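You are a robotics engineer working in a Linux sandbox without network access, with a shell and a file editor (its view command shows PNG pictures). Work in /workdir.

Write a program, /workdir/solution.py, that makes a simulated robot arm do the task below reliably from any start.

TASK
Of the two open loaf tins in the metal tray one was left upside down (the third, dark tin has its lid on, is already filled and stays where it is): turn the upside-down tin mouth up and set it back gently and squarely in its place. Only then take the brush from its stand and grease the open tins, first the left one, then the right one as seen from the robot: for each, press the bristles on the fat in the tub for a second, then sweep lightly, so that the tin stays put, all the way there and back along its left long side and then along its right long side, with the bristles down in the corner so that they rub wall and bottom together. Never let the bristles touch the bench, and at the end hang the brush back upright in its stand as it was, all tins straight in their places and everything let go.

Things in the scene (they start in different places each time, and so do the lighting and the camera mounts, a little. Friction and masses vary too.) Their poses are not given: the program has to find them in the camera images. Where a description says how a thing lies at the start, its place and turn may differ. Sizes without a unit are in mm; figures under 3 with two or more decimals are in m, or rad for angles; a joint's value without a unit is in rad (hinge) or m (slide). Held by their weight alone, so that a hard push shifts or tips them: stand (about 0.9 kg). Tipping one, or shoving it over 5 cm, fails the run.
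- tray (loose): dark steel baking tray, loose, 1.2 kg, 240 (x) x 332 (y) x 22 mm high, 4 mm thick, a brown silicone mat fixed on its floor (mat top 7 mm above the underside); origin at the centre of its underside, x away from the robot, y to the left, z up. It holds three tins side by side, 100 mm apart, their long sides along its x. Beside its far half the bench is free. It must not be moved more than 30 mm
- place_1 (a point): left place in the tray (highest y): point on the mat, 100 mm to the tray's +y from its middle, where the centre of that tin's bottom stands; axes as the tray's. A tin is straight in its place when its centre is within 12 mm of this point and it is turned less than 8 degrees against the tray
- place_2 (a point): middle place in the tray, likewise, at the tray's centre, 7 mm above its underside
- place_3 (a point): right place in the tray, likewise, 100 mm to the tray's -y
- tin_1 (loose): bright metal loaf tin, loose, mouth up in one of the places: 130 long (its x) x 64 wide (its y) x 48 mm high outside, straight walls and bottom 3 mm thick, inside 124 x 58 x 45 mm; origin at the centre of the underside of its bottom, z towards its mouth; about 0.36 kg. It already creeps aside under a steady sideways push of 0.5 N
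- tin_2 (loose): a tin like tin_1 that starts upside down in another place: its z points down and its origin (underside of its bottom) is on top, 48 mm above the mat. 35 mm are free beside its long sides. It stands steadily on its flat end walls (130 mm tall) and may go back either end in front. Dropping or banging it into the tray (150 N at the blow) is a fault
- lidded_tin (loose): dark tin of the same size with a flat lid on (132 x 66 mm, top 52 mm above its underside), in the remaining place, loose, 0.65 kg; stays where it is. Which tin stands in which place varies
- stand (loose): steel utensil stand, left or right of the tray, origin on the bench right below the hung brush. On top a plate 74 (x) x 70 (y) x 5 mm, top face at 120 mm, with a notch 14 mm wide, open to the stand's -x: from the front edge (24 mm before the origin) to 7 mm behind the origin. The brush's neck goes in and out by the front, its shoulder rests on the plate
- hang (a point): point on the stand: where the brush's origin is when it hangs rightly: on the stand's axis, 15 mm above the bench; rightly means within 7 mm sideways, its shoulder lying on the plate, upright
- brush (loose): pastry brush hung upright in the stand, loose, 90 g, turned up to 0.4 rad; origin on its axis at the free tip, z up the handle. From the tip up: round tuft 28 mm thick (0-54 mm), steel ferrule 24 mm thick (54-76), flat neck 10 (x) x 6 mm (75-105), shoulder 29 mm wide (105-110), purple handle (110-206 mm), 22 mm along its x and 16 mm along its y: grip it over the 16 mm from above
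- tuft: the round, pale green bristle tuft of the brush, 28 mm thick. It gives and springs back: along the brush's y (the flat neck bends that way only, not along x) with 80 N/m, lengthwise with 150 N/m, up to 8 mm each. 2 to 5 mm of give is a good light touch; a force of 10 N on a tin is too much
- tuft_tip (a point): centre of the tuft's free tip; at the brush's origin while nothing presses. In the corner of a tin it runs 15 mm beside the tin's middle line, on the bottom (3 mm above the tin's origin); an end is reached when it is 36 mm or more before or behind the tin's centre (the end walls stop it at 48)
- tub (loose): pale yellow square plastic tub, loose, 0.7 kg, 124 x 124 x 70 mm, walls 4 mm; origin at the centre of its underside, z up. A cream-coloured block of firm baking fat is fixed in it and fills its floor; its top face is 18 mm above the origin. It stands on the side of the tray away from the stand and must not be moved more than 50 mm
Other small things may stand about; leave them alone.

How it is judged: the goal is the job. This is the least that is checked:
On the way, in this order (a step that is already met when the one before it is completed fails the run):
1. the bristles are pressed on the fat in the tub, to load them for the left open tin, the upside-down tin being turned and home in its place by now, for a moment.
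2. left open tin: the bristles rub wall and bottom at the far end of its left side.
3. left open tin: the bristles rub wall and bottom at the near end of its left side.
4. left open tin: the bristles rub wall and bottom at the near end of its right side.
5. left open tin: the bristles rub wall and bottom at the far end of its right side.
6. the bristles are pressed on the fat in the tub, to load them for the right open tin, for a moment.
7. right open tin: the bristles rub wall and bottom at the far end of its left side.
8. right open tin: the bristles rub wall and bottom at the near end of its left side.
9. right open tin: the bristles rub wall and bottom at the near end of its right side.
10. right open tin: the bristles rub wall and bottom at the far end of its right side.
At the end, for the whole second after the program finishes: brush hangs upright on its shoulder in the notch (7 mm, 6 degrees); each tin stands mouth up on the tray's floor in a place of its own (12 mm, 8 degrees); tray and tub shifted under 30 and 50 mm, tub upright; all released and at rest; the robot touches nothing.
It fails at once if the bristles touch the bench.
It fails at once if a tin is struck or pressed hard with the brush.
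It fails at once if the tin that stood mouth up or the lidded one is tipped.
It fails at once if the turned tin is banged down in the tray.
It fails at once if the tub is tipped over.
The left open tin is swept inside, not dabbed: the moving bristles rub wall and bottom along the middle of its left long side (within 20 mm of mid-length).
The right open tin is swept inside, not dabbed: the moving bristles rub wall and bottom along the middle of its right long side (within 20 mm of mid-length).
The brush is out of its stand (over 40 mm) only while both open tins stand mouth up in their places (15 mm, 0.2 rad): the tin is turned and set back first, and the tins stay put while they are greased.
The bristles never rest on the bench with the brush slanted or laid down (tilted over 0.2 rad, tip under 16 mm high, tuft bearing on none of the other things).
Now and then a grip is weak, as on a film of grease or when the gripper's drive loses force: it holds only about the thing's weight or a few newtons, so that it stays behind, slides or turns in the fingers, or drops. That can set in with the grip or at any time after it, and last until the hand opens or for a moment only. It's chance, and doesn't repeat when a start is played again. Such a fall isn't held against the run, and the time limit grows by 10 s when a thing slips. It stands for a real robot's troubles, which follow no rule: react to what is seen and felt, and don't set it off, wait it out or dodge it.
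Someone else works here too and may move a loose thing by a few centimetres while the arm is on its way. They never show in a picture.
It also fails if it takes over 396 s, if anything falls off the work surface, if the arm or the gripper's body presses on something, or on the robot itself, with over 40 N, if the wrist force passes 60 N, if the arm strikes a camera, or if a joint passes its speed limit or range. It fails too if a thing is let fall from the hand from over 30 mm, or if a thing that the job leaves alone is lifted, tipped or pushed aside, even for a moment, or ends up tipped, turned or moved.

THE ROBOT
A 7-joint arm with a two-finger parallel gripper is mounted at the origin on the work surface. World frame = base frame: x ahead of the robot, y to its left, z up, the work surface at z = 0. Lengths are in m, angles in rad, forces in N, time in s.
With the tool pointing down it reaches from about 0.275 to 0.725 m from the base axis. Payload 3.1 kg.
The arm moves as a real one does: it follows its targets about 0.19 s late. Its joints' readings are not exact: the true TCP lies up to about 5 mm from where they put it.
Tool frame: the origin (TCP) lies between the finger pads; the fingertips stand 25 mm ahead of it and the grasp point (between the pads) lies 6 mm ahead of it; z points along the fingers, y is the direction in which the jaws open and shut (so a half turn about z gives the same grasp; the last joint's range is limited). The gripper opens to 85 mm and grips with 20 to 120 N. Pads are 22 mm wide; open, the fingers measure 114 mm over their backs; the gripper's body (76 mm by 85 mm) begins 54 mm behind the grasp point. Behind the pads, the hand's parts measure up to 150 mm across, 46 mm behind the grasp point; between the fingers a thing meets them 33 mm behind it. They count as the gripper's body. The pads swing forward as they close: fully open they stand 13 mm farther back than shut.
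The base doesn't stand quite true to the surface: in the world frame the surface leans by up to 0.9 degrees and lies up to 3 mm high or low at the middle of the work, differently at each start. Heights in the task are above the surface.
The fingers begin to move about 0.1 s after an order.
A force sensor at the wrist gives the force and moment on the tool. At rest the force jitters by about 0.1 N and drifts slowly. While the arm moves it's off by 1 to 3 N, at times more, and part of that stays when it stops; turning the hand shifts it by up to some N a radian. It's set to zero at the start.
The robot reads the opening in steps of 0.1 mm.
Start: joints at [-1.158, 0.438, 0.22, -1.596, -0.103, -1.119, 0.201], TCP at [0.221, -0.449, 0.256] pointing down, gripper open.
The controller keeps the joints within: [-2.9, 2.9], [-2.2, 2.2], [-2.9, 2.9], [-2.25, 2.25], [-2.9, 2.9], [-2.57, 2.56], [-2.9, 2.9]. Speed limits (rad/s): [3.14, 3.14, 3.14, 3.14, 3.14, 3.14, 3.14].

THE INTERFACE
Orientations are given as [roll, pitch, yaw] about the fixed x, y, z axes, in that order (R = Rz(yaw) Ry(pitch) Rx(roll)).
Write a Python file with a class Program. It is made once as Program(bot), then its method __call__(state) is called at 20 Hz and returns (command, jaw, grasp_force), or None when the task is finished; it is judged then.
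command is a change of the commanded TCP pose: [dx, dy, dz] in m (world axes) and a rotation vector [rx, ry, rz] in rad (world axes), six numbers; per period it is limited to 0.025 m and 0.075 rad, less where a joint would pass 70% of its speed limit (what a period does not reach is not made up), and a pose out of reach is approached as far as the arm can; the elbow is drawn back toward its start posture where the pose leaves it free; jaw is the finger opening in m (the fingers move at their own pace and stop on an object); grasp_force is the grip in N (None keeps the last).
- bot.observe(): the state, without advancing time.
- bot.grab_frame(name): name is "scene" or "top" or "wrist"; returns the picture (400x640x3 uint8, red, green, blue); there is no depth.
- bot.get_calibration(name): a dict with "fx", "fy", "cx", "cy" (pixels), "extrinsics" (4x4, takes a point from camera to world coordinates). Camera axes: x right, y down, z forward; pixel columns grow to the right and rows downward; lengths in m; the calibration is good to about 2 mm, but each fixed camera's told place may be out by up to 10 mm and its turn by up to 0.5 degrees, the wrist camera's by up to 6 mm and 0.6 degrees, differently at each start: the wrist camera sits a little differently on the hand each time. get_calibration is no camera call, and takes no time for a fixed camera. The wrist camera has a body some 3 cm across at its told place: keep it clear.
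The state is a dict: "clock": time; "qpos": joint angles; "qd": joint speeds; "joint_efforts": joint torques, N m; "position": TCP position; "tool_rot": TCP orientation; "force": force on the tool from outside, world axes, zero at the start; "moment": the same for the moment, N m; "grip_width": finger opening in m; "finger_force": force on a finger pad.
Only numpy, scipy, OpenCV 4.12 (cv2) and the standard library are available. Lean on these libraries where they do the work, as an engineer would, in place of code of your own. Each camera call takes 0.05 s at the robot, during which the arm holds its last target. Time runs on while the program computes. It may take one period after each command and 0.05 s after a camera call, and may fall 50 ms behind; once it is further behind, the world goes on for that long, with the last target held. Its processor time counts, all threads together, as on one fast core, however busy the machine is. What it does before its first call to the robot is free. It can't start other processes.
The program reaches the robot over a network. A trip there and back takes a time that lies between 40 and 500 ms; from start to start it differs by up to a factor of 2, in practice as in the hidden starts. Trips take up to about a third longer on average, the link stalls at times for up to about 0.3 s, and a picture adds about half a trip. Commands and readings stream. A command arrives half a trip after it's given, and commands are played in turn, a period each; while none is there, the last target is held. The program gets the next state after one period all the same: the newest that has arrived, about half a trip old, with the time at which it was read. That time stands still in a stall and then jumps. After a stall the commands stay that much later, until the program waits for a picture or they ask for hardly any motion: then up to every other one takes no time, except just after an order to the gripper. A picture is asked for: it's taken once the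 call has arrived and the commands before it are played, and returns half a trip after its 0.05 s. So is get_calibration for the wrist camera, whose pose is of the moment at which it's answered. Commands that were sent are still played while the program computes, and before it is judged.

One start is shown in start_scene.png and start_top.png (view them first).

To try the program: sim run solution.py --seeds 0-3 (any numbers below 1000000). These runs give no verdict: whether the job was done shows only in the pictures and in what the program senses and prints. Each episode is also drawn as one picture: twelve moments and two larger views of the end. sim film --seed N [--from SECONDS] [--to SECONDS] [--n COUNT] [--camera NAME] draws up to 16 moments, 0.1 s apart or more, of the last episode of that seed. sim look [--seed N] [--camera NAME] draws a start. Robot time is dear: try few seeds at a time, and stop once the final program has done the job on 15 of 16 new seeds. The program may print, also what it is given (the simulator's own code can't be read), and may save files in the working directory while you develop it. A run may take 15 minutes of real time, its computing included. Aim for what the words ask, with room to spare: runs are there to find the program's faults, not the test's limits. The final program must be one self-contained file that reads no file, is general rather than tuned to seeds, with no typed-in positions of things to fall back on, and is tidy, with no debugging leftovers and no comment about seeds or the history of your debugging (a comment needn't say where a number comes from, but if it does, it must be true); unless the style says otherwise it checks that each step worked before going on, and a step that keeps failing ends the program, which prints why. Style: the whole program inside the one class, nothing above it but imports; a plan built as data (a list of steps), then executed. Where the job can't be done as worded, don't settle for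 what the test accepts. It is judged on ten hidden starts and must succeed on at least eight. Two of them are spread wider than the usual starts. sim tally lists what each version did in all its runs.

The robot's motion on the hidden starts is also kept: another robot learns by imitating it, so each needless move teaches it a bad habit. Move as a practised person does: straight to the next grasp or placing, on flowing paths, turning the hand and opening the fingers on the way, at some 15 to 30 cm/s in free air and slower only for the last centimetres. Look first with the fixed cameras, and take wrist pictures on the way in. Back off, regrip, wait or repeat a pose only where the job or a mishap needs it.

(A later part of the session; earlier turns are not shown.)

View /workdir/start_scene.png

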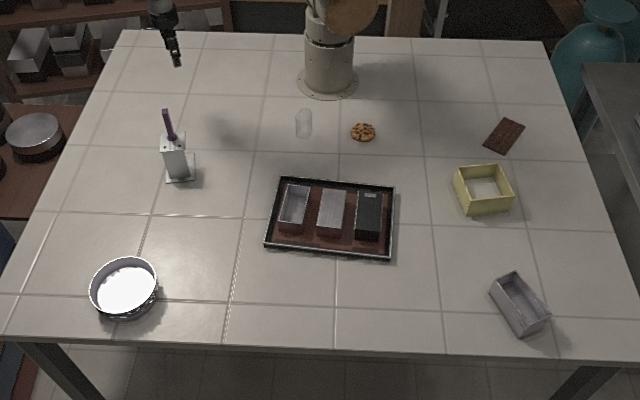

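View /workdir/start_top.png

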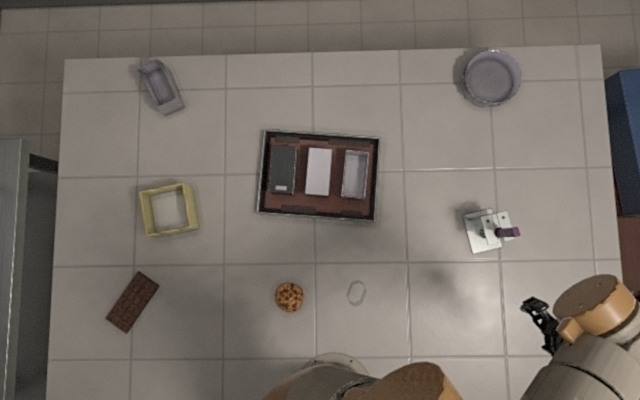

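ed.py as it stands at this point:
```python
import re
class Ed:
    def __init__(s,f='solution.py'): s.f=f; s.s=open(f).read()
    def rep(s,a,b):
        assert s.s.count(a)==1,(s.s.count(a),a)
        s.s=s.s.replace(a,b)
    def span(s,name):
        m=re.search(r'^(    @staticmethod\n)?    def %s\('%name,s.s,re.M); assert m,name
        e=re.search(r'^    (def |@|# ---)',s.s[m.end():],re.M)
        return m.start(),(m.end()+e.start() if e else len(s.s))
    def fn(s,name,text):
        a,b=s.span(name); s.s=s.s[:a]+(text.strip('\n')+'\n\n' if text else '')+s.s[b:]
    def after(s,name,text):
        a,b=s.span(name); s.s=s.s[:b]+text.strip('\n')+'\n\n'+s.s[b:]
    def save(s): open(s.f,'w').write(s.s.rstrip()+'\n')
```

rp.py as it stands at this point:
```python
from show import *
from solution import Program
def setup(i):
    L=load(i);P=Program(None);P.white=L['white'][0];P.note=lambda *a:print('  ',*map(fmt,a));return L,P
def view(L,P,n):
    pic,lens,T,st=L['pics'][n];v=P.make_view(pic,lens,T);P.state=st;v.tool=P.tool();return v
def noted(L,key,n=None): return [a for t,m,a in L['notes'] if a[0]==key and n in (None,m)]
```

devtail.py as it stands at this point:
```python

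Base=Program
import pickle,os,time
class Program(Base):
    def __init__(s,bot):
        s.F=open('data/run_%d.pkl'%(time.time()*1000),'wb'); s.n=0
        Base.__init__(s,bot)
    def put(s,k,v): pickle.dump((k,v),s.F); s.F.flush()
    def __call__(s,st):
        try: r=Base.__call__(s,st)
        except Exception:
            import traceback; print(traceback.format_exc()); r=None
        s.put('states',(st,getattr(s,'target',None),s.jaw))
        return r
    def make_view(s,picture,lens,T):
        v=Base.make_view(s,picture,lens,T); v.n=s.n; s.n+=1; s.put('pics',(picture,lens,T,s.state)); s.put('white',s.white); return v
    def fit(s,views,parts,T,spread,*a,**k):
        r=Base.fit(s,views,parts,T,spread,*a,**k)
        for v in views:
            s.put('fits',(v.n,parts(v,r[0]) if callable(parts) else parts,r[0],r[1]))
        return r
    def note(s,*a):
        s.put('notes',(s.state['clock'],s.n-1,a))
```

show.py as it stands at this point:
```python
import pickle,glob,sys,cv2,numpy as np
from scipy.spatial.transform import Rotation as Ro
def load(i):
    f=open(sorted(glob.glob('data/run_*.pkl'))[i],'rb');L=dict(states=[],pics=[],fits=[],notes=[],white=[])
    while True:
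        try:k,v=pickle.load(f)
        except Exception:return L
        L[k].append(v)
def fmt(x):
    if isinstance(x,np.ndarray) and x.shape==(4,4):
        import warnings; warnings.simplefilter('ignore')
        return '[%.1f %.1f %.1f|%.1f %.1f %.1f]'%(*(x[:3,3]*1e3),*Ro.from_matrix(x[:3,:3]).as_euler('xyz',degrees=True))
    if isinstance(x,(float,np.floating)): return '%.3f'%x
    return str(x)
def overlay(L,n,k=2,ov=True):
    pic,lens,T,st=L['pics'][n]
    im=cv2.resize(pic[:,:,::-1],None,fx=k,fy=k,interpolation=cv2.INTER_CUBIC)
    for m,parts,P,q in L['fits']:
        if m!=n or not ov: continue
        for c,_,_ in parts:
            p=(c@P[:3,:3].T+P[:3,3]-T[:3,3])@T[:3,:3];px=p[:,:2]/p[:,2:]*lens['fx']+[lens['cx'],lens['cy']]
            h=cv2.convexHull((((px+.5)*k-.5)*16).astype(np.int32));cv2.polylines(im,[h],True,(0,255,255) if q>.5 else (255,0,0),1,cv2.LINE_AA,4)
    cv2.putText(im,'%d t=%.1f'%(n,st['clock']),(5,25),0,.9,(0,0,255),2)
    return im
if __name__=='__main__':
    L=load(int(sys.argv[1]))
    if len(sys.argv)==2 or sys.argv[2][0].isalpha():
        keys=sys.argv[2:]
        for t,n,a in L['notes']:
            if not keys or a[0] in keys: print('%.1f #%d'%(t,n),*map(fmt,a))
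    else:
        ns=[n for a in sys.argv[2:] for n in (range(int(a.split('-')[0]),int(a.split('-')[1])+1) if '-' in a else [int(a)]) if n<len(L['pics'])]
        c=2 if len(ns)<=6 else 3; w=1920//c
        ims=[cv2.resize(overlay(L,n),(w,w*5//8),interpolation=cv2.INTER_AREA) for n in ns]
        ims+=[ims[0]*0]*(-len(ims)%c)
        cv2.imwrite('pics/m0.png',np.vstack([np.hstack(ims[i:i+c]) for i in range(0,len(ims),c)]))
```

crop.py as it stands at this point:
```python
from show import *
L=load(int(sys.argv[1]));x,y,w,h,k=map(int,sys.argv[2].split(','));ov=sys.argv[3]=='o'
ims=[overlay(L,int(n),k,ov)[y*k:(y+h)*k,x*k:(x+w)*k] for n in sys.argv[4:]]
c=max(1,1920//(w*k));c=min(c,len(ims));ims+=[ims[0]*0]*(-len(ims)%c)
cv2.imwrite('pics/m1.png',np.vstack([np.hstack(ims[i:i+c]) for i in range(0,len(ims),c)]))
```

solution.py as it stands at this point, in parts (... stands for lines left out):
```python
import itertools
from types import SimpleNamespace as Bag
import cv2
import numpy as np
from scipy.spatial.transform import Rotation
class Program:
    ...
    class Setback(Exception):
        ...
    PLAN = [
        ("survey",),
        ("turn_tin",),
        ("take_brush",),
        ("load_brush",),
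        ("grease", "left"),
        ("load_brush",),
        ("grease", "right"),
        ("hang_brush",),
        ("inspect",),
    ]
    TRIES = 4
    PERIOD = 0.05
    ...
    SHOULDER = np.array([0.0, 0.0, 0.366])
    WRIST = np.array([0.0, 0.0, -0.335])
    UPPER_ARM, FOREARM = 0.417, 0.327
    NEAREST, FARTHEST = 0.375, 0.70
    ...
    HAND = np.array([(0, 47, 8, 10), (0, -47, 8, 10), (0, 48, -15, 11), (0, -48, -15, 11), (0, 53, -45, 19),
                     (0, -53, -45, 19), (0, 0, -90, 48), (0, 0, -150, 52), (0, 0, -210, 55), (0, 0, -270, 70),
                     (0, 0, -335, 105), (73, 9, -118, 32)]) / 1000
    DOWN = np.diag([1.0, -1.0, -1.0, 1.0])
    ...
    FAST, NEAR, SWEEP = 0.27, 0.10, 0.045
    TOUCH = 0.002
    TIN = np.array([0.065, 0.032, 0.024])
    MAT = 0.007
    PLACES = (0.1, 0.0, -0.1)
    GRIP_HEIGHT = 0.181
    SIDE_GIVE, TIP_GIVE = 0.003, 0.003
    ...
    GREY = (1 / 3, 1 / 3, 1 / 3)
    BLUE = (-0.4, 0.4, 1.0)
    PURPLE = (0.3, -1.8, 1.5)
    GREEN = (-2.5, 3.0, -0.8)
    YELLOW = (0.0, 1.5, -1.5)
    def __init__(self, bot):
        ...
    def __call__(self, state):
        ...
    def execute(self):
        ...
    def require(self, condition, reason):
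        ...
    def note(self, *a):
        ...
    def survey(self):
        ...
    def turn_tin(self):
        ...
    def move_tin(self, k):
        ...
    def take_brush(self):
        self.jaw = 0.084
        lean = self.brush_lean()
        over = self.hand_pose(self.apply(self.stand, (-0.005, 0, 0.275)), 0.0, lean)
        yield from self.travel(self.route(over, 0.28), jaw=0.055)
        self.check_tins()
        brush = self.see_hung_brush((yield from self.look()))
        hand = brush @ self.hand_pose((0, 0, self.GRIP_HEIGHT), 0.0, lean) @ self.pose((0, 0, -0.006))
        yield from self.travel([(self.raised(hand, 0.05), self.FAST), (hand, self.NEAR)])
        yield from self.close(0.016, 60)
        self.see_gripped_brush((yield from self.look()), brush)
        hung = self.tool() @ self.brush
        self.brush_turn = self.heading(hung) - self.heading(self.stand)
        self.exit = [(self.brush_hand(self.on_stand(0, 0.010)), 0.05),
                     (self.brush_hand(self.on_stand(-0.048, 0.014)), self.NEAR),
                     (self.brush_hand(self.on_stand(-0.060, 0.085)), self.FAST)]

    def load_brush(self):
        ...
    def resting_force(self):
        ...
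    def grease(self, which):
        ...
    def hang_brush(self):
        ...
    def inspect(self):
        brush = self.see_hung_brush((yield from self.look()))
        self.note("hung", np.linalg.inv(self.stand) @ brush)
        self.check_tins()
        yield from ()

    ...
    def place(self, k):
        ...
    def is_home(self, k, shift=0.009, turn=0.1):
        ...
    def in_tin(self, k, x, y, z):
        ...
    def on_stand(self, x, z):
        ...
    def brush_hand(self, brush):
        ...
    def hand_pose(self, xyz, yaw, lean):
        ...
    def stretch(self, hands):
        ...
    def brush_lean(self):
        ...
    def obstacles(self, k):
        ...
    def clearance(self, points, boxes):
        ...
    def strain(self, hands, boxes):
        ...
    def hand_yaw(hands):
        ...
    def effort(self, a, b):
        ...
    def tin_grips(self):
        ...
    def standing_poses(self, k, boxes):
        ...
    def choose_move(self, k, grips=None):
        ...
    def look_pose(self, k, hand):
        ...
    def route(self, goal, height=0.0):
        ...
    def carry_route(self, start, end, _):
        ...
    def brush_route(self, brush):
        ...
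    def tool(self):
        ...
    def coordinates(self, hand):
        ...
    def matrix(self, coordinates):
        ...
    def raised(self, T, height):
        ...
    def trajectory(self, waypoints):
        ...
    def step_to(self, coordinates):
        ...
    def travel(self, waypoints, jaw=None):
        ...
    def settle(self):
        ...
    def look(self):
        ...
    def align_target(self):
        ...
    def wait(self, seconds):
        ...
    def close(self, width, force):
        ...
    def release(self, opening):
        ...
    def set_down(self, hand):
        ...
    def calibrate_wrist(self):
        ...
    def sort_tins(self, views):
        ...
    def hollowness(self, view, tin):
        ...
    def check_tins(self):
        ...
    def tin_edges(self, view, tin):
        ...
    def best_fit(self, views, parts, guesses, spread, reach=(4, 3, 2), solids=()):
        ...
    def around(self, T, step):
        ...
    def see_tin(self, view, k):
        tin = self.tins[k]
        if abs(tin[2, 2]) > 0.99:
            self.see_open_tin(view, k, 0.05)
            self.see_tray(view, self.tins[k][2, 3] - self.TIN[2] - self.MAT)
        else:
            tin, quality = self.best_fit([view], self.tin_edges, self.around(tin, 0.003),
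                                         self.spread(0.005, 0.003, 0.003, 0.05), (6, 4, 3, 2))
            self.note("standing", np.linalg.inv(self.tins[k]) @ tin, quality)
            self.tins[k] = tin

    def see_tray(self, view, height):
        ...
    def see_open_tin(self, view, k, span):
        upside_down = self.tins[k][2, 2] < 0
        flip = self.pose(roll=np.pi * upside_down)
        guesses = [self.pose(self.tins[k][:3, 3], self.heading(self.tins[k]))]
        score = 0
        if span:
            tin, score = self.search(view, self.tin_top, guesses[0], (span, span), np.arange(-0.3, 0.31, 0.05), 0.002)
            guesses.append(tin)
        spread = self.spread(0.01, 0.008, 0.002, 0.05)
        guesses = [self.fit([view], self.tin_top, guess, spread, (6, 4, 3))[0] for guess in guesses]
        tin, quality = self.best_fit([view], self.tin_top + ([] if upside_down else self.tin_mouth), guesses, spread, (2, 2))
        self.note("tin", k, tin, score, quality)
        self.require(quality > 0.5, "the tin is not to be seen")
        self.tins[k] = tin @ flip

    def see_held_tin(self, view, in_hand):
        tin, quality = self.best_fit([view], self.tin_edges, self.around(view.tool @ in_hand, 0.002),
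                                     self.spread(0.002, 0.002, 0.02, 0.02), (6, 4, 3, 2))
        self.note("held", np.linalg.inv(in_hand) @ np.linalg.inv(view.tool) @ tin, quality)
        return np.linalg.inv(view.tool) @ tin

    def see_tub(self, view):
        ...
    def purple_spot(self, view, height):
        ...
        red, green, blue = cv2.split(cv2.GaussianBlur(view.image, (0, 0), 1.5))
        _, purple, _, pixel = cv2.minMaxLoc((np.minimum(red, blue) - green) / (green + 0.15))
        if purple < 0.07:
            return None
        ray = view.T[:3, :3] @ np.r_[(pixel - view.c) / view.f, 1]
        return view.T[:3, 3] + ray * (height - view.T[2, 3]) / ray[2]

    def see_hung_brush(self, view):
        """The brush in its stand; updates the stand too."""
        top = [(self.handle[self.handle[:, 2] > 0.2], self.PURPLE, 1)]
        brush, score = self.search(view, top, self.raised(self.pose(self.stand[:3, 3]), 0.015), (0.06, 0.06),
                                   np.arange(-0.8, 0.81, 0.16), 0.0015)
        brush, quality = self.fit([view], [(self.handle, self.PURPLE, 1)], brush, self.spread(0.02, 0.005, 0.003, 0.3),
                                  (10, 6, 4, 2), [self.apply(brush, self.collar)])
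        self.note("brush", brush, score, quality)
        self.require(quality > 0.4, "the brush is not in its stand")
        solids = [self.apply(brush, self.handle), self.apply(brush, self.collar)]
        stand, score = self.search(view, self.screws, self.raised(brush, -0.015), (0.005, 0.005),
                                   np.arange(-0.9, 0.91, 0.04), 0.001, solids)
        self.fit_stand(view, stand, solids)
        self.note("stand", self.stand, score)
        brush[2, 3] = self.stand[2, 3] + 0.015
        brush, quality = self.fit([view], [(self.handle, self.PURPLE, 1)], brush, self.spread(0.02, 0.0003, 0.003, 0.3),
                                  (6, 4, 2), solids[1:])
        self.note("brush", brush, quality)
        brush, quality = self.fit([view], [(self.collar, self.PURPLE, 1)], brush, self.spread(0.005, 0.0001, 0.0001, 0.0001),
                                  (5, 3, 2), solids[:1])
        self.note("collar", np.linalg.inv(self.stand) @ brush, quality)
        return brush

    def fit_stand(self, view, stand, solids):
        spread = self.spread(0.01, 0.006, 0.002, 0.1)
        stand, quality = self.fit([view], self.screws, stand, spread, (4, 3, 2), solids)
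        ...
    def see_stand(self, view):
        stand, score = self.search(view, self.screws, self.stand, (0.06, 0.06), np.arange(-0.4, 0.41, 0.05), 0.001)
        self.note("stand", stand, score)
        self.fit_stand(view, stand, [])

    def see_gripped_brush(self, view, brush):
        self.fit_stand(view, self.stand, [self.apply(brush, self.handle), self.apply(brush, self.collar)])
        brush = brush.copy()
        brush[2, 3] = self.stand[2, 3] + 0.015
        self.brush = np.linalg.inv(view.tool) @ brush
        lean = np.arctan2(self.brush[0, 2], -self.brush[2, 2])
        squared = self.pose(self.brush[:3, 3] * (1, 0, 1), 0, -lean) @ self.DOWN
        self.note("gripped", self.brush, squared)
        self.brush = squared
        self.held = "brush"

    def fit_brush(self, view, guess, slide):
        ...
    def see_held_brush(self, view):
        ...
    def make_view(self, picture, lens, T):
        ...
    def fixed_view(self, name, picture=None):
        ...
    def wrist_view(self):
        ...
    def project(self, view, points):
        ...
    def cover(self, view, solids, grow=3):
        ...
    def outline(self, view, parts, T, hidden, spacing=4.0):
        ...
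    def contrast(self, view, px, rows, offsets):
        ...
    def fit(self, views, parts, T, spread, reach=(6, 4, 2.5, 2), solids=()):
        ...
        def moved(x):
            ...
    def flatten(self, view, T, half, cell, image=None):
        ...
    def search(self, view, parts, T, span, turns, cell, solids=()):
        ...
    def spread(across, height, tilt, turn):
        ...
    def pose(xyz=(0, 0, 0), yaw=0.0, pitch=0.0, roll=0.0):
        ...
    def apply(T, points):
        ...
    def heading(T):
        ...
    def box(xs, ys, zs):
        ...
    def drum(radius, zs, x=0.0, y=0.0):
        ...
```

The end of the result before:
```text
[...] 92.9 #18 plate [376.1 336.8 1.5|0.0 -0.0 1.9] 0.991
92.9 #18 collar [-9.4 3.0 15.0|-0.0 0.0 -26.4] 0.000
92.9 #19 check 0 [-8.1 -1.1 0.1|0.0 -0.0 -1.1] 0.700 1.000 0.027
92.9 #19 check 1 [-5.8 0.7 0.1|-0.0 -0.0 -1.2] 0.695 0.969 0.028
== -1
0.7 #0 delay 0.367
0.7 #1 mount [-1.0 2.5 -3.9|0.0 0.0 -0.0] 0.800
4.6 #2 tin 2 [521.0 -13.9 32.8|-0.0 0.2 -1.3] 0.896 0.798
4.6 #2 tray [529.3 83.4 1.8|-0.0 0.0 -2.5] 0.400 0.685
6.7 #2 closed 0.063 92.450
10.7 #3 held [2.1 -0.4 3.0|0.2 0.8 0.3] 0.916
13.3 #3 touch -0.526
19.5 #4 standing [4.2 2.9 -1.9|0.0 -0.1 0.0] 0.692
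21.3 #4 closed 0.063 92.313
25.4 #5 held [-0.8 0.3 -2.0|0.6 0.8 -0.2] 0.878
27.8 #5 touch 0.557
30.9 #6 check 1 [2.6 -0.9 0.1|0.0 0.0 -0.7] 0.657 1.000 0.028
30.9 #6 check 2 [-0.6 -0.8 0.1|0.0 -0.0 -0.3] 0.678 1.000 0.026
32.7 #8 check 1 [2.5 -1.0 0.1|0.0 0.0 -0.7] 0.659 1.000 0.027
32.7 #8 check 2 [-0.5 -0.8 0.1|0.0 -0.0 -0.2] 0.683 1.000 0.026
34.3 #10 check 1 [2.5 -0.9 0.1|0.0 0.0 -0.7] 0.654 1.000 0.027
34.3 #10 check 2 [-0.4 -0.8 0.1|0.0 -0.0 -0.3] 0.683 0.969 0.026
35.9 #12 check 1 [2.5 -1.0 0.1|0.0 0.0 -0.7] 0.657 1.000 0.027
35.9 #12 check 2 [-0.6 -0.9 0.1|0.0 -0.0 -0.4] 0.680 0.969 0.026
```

```bash
cd /workdir; ls -la data/run*; python3 - <<'E'
from show import *
ims=[]
for i,n in [(-1,2),(-1,7),(-1,4),(-2,4),(-2,5),(-2,18),(-3,4),(-4,4),(-4,5)]:
    ims.append(cv2.resize(overlay(load(i),n),(640,400),interpolation=cv2.INTER_AREA))
cv2.imwrite('pics/m0.png',np.vstack([np.hstack(ims[i:i+3]) for i in (0,3,6)]))
E
python3 show.py -1 brush screws stand survey; python3 show.py -2 brush;  python3 crop.py -2 250,120,160,150,6 o 6 19
```

View /workdir/pics/m0.png

View /workdir/pics/m1.png

```text
-rw-r--r-- 1 agent agent  9931391 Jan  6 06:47 data/run_1799218040915.pkl
-rw-r--r-- 1 agent agent 24568977 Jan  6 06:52 data/run_1799218273849.pkl
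-rw-r--r-- 1 agent agent  3854162 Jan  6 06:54 data/run_1799218422538.pkl
-rw-r--r-- 1 agent agent 16850863 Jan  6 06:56 data/run_1799218511376.pkl
-rw-r--r-- 1 agent agent 16807085 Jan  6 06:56 data/run_1799218511378.pkl
-rw-r--r-- 1 agent agent 16802955 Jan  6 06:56 data/run_1799218511468.pkl
-rw-r--r-- 1 agent agent 16844255 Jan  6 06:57 data/run_1799218583589.pkl
-rw-r--r-- 1 agent agent 11322067 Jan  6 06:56 data/run_1799218583664.pkl
0.7 #1 survey [527.6 83.9 -0.2|-0.0 0.0 -1.7] [392.3 -256.1 0.0|0.0 0.0 7.4] [421.8 366.5 0.0|0.0 0.0 0.0] 0 2
31.8 #7 brush [416.5 353.6 12.5|-0.0 -0.0 -40.6] 0.659 0.455
31.8 #7 screws [425.2 352.4 -5.5|-0.0 -0.0 -51.0] 0.500
33.5 #9 brush [416.1 353.6 12.1|-0.0 -0.0 -40.4] 0.636 0.455
33.5 #9 screws [425.0 352.3 -5.8|-0.0 -0.0 -51.0] 0.500
35.1 #11 brush [416.1 353.5 12.1|-0.0 -0.0 -40.2] 0.641 0.455
35.1 #11 screws [424.8 351.9 -5.8|-0.0 -0.0 -50.6] 0.500
36.8 #13 brush [416.8 353.5 13.2|-0.0 -0.0 -40.5] 0.644 0.485
36.8 #13 screws [425.2 352.4 -4.8|-0.0 -0.0 -51.3] 0.500
31.7 #7 brush [375.6 337.3 15.1|-0.0 -0.0 -19.9] 0.491 0.786
31.7 #7 brush [375.8 337.2 15.1|-0.0 -0.0 -20.4] 0.690
92.9 #18 brush [375.0 335.5 7.6|-0.0 -0.0 -20.2] 0.619 0.786
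92.9 #18 brush [366.1 339.6 16.5|-0.0 -0.0 -24.5] 0.459
```

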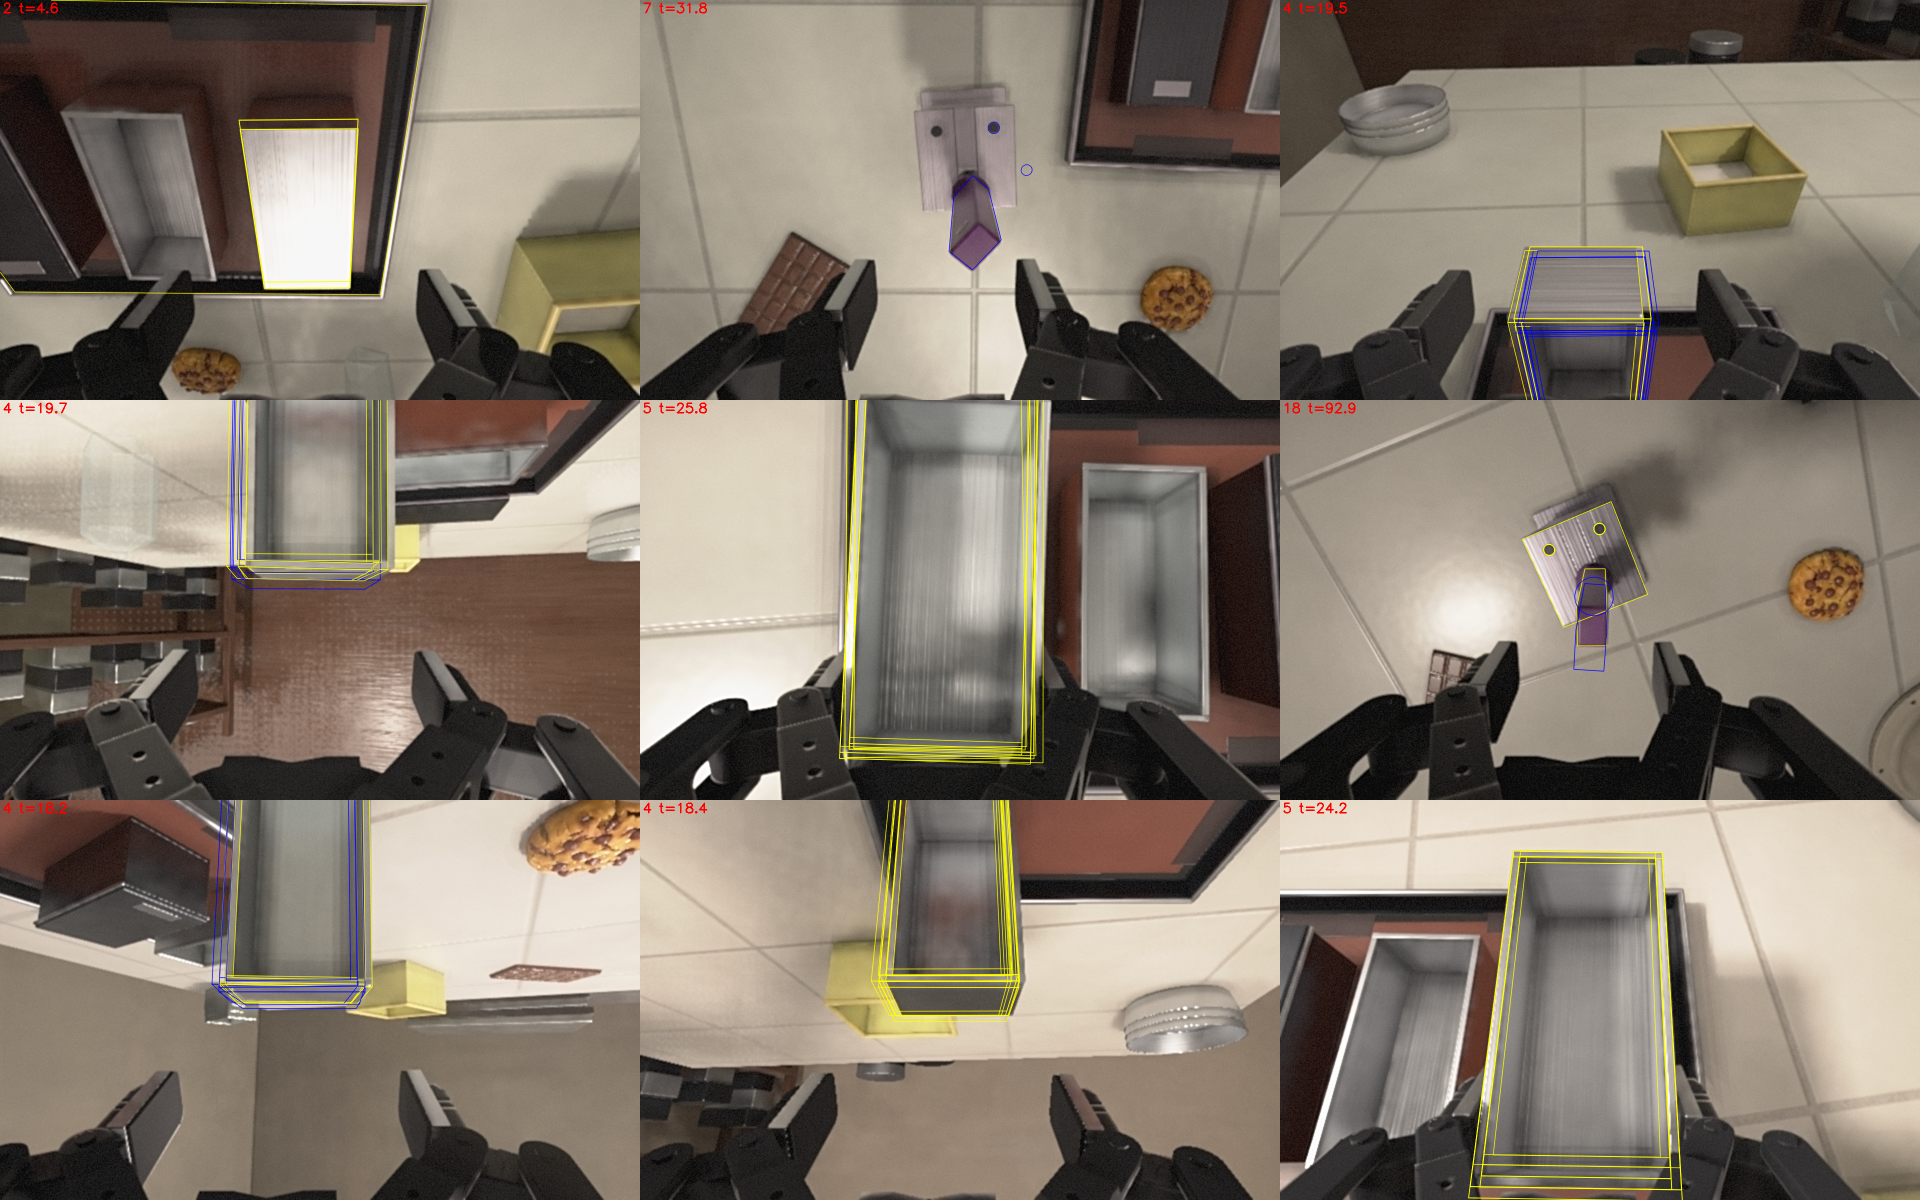

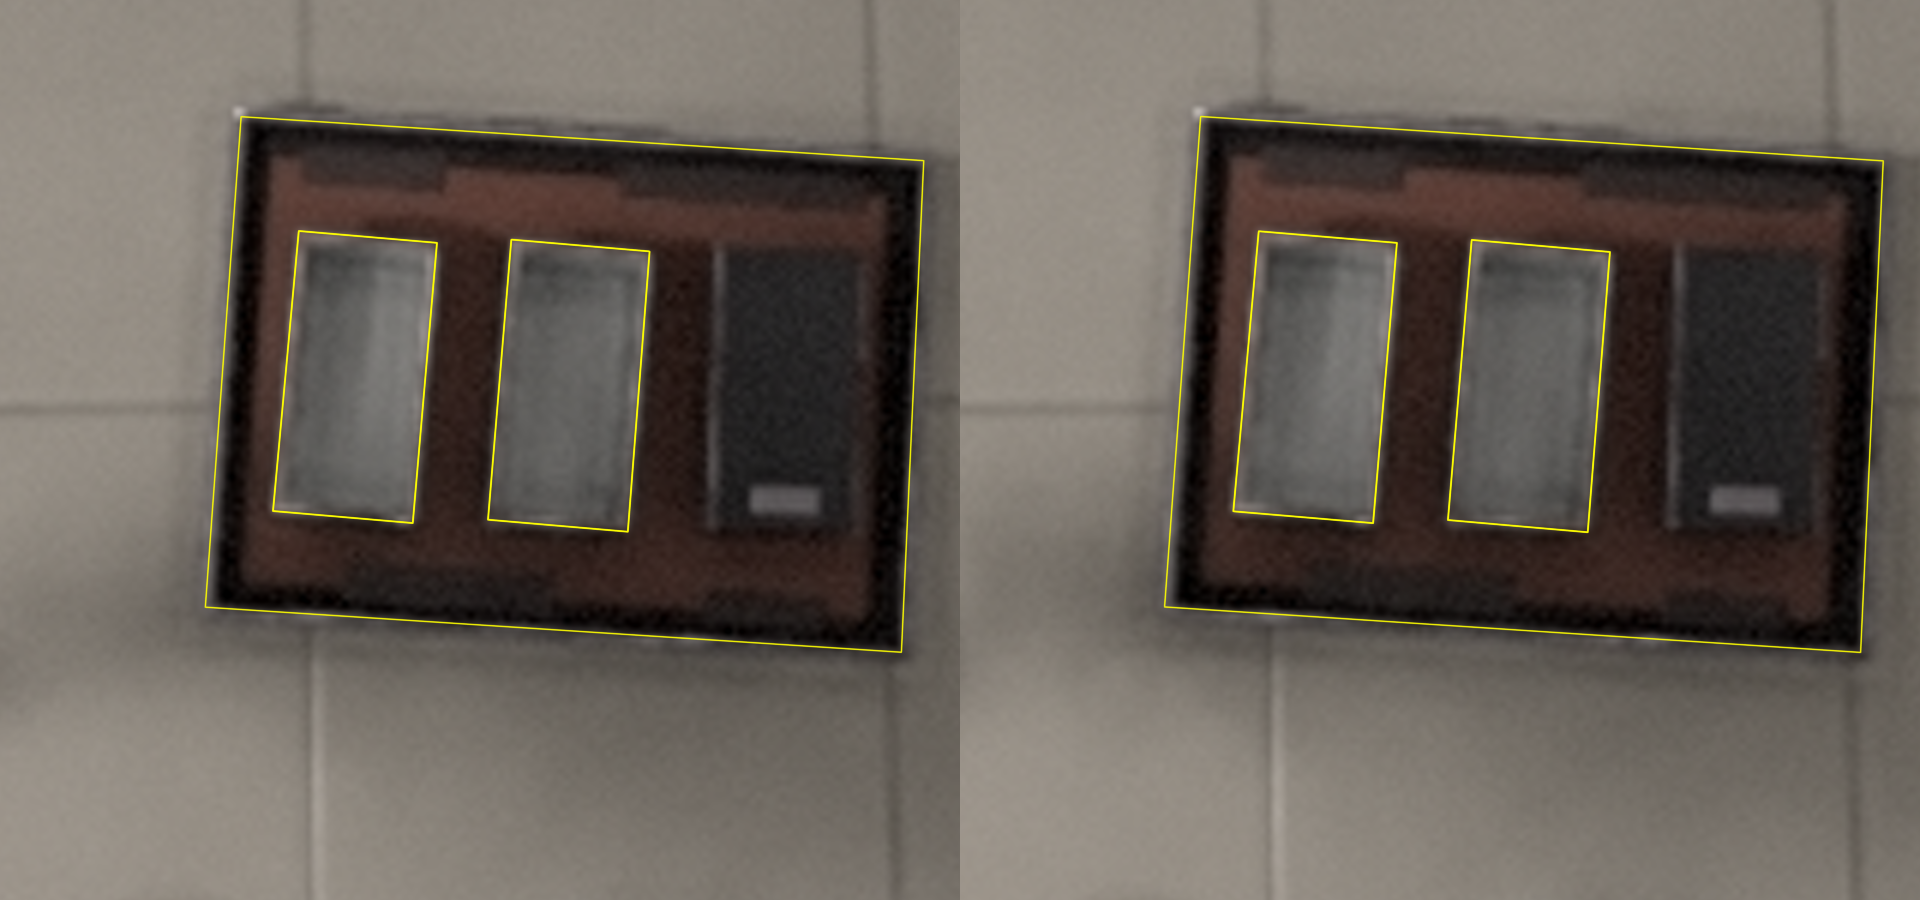

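```bash
cd /workdir; python3 - <<'E'
from ed import Ed
e=Ed()
e.after('fit','''
    def scan(self, view, parts, T, span, step, spread, reach=(3, 2, 2)):
        """Try every shift of T within span along its own axes, and fit from the most promising ones."""
        rows = self.outline(view, parts(view, T) if callable(parts) else parts, T, view.hidden)
        if len(rows) < 20:
            return T, 0.0
        px = self.project(view, self.apply(T, rows[:, :3]))
        slopes = np.array([((self.project(view, self.apply(T, rows[:, :3] + 1e-4 * axis)) - px) * rows[:, 3:5]).sum(1)
                           for axis in np.eye(3)]) / 1e-4
        shifts = step * np.array(list(itertools.product(*(range(-round(s / step), round(s / step) + 1) for s in span))))
        moves = np.rint(shifts @ slopes).astype(int)
        offsets = np.arange(moves.min(), moves.max() + 1.0)
        edge = np.tanh(np.maximum(self.contrast(view, px, rows, offsets), 0) / 0.05)
        edge = cv2.GaussianBlur(edge, (0, 1), 0.3 * step * np.abs(slopes).max(0).mean())
        score = edge[np.arange(len(rows)), moves - moves.min()].mean(1) - 0.004 * (shifts ** 2).sum(1) / 0.005 ** 2
        guesses = []
        for _ in range(3):
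            best = shifts[score.argmax()]
            guesses.append(T @ self.pose(best))
            score[np.linalg.norm(shifts - best, axis=1) < 2.5 * step] = -1
        return self.best_fit([view], parts, guesses, spread, reach)
''')
e.fn('around','')
e.rep('''self.best_fit([view], self.tin_edges, self.around(tin, 0.003),
                                         self.spread(0.005, 0.003, 0.003, 0.05), (6, 4, 3, 2))''','''self.scan(view, self.tin_edges, tin, (0.007, 0.009, 0.009), 0.001, self.spread(0.003, 0.003, 0.005, 0.02), (4, 3, 2))''')
e.rep('''self.best_fit([view], self.tin_edges, self.around(view.tool @ in_hand, 0.002),
                                     self.spread(0.002, 0.002, 0.02, 0.02), (6, 4, 3, 2))''','''self.scan(view, self.tin_edges, view.tool @ in_hand, (0.008, 0.001, 0.008), 0.001,
                                 self.spread(0.002, 0.002, 0.006, 0.006), (4, 3, 2))''')
e.fn('see_hung_brush','''
    def see_hung_brush(self, view):
        """The brush in its stand; updates the stand too."""
        handle, collar = [(self.handle, self.DARK_PURPLE, 1)], [(self.collar, self.DARK_PURPLE, 1)]
        top = [(self.handle[self.handle[:, 2] > 0.2], self.PURPLE, 1)]
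        brush, _ = self.search(view, top, self.pose(self.stand[:3, 3] + (0, 0, 0.015)), (0.06, 0.06),
                               np.arange(-1.5, 1.6, 0.2), 0.0015)
        stand, score = self.search(view, self.screws, self.pose(brush[:3, 3] - (0, 0, 0.015)), (0.015, 0.015),
                                   np.arange(-0.9, 0.91, 0.06), 0.001)
        self.fit_stand(view, stand)
        brush[:3, 3] = self.apply(self.stand, (0, 0, 0.015))
        brush, quality = self.fit([view], collar, brush, self.spread(0.004, 0.0001, 0.0001, 0.0001), (6, 4, 3, 2),
                                  [self.apply(brush, self.handle)])
        turns = [brush @ self.pose(yaw=turn) for turn in np.arange(-1.5, 1.6, 0.3)]
        brush, fit = self.best_fit([view], handle, turns, self.spread(0.0002, 0.0002, 0.004, 0.3), (5, 4, 2),
                                   [self.apply(brush, self.collar)])
        brush = self.pose(brush[:3, 3], (self.heading(brush) + np.pi / 2) % np.pi - np.pi / 2)
        self.note("collar", np.linalg.inv(self.stand) @ brush, score, quality, fit)
        self.require(quality > 0.4 and fit > 0.4, "the brush does not hang in its stand")
        return brush
''')
e.fn('fit_stand','''
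    def fit_stand(self, view, stand):
        spread = self.spread(0.01, 0.006, 0.002, 0.1)
        solids = [self.apply(stand, self.drum(15, (120, 221)))]
        stand, quality = self.fit([view], self.screws, stand, spread, (4, 3, 2))
        self.require(quality > 0.6, "the stand is not to be seen")
        self.stand, _ = self.fit([view], self.plate + 6 * self.screws, stand, spread, (3, 2, 2), solids)
        self.note("plate", self.stand, quality)
''')
e.rep("self.fit_stand(view, stand, [])","self.fit_stand(view, stand)")
e.rep("self.fit_stand(view, self.stand, [self.apply(brush, self.handle), self.apply(brush, self.collar)])","self.fit_stand(view, self.stand)")
e.rep("    GREEN = ","    DARK_PURPLE = (0.0, -2.1, 1.2)\n    GREEN = ")
e.rep("        self.tins[k] = tin @ flip","        self.tins[k] = tin @ flip")
e.save()
s=open('devtail.py').read()
s=s.replace("s.F=open('data/run_%d.pkl'%(time.time()*1000),'wb'); s.n=0","s.id='%d%s'%(time.time(),os.urandom(2).hex()); s.F=open('data/run_%s.pkl'%s.id,'wb'); s.n=0; print('log',s.id[-4:])")
open('devtail.py','w').write(s)
s=open('show.py').read()
s=s.replace("f=open(sorted(glob.glob('data/run_*.pkl'))[i],'rb')","i=str(i);f=open(sorted(glob.glob('data/run_*.pkl'))[int(i)] if i[0]=='-' else glob.glob('data/run_*%s.pkl'%i)[0],'rb')").replace("load(int(sys.argv[1]))","load(sys.argv[1])")
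open('show.py','w').write(s)
E
sed -i 's/load(int(sys.argv\[1\]))/load(sys.argv[1])/' st.py crop.py plot.py
cat >> rp.py <<'E'
def wview(L,P,n,brush=None):
    pic,lens,T,st=L['pics'][n];P.state=st
    class B:
        grab_frame=lambda s,n:pic
        observe=lambda s:st
    P.bot=B();P.lens=lens;P.mount=np.linalg.inv(P.tool())@T;P.target=P.coordinates(P.tool());nt=P.note;P.note=lambda *a:0
    if brush is not None:P.held='brush';P.brush=brush
    v=P.wrist_view();P.note=nt;P.held=None;return v
def pic(L,n,items,w=640):
    M=dict(L);M['fits']=[(n,p,T,q) for p,T,q in items];return cv2.resize(overlay(M,n),(w,w*5//8),interpolation=cv2.INTER_AREA)
def sheet(ims,c=3,fn='pics/m0.png'):
    ims=ims+[ims[0]*0]*(-len(ims)%c);cv2.imwrite(fn,np.vstack([np.hstack(ims[i:i+c]) for i in range(0,len(ims),c)]))
E
cat > t10.py <<'E'
from rp import *
import time
ims=[]
for i in (-7,-5,-4,-3,-2,-1):
    L,P=setup(i)
    if not noted(L,'set'):continue
    print(i)
    v=wview(L,P,4);P.tins={0:noted(L,'set')[0][1]};t=time.time();P.see_tin(v,0);print('%.2f'%(time.time()-t));ims.append(pic(L,4,[(P.tin_edges(v,P.tins[0]),P.tins[0],1)]))
    tc=noted(L,'closed');st=[s[0] for s in L['states'] if s[0]['clock']>=[t for t,n,a in L['notes'] if a[0]=='closed'][1]][0];P.state=st
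    ih=np.linalg.inv(P.tool())@P.tins[0];ih[1,3]=0
    v=wview(L,P,5);T=v.tool@P.see_held_tin(v,ih);ims.append(pic(L,5,[(P.tin_edges(v,T),T,1)]))
    P.stand=noted(L,'survey')[0][3];v=wview(L,P,7);t=time.time();B=P.see_hung_brush(v);print('%.2f'%(time.time()-t))
    ims.append(pic(L,7,[(P.screws+P.plate,P.stand,1),([(P.handle,0,0),(P.collar,0,0)],B,1)]))
sheet(ims)
E
python3 t10.py
```

View /workdir/pics/m0.png

```text
-7
   standing [-2.2 -3.2 -0.1|0.3 -0.4 -0.1] 0.937
0.51
   held [-1.1 -0.0 -1.3|-0.3 0.1 0.2] 0.958
   plate [459.3 -423.5 -4.3|-0.0 0.0 -16.4] 0.975
   collar [-0.3 0.2 15.0|0.0 -0.0 6.4] 0.635 0.833 1.000
0.27
-4
   standing [-0.6 -5.4 3.7|-0.1 -0.6 -0.3] 0.881
0.27
   held [-1.2 -0.4 -2.0|-0.1 0.1 -0.6] 1.000
   plate [491.6 357.0 -2.1|-0.0 -0.0 -5.7] 0.900
   collar [-0.2 -0.4 15.0|-0.0 0.0 -18.1] 0.623 1.000 0.846
0.27
-3
   standing [2.4 -3.5 0.3|0.7 0.1 -1.0] 0.925
0.07
   held [-1.9 -0.7 -1.5|0.1 0.0 0.1] 0.907
   plate [465.0 -279.1 -0.7|-0.0 0.0 -7.8] 1.000
   collar [0.1 0.2 14.9|0.0 -0.0 19.4] 0.477 1.000 0.783
0.27
-2
   standing [1.3 -6.5 0.8|0.6 -0.3 -0.4] 0.752
0.16
   held [3.0 -0.9 4.3|-0.0 -0.3 -0.2] 0.679
   plate [374.6 337.1 0.2|0.0 -0.0 1.5] 0.975
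   collar [-0.5 0.1 15.0|-0.0 0.0 -21.8] 0.649 1.000 0.821
0.27
-1
   standing [3.7 6.2 -2.6|-0.0 -0.2 0.1] 0.924
0.03
   held [-0.4 0.0 -1.9|0.3 0.6 0.1] 0.852
   plate [427.0 356.2 1.3|0.0 -0.0 3.2] 1.000
   collar [1.8 0.3 15.0|-0.0 0.0 -15.2] 0.697 0.545 0.467
0.27
```

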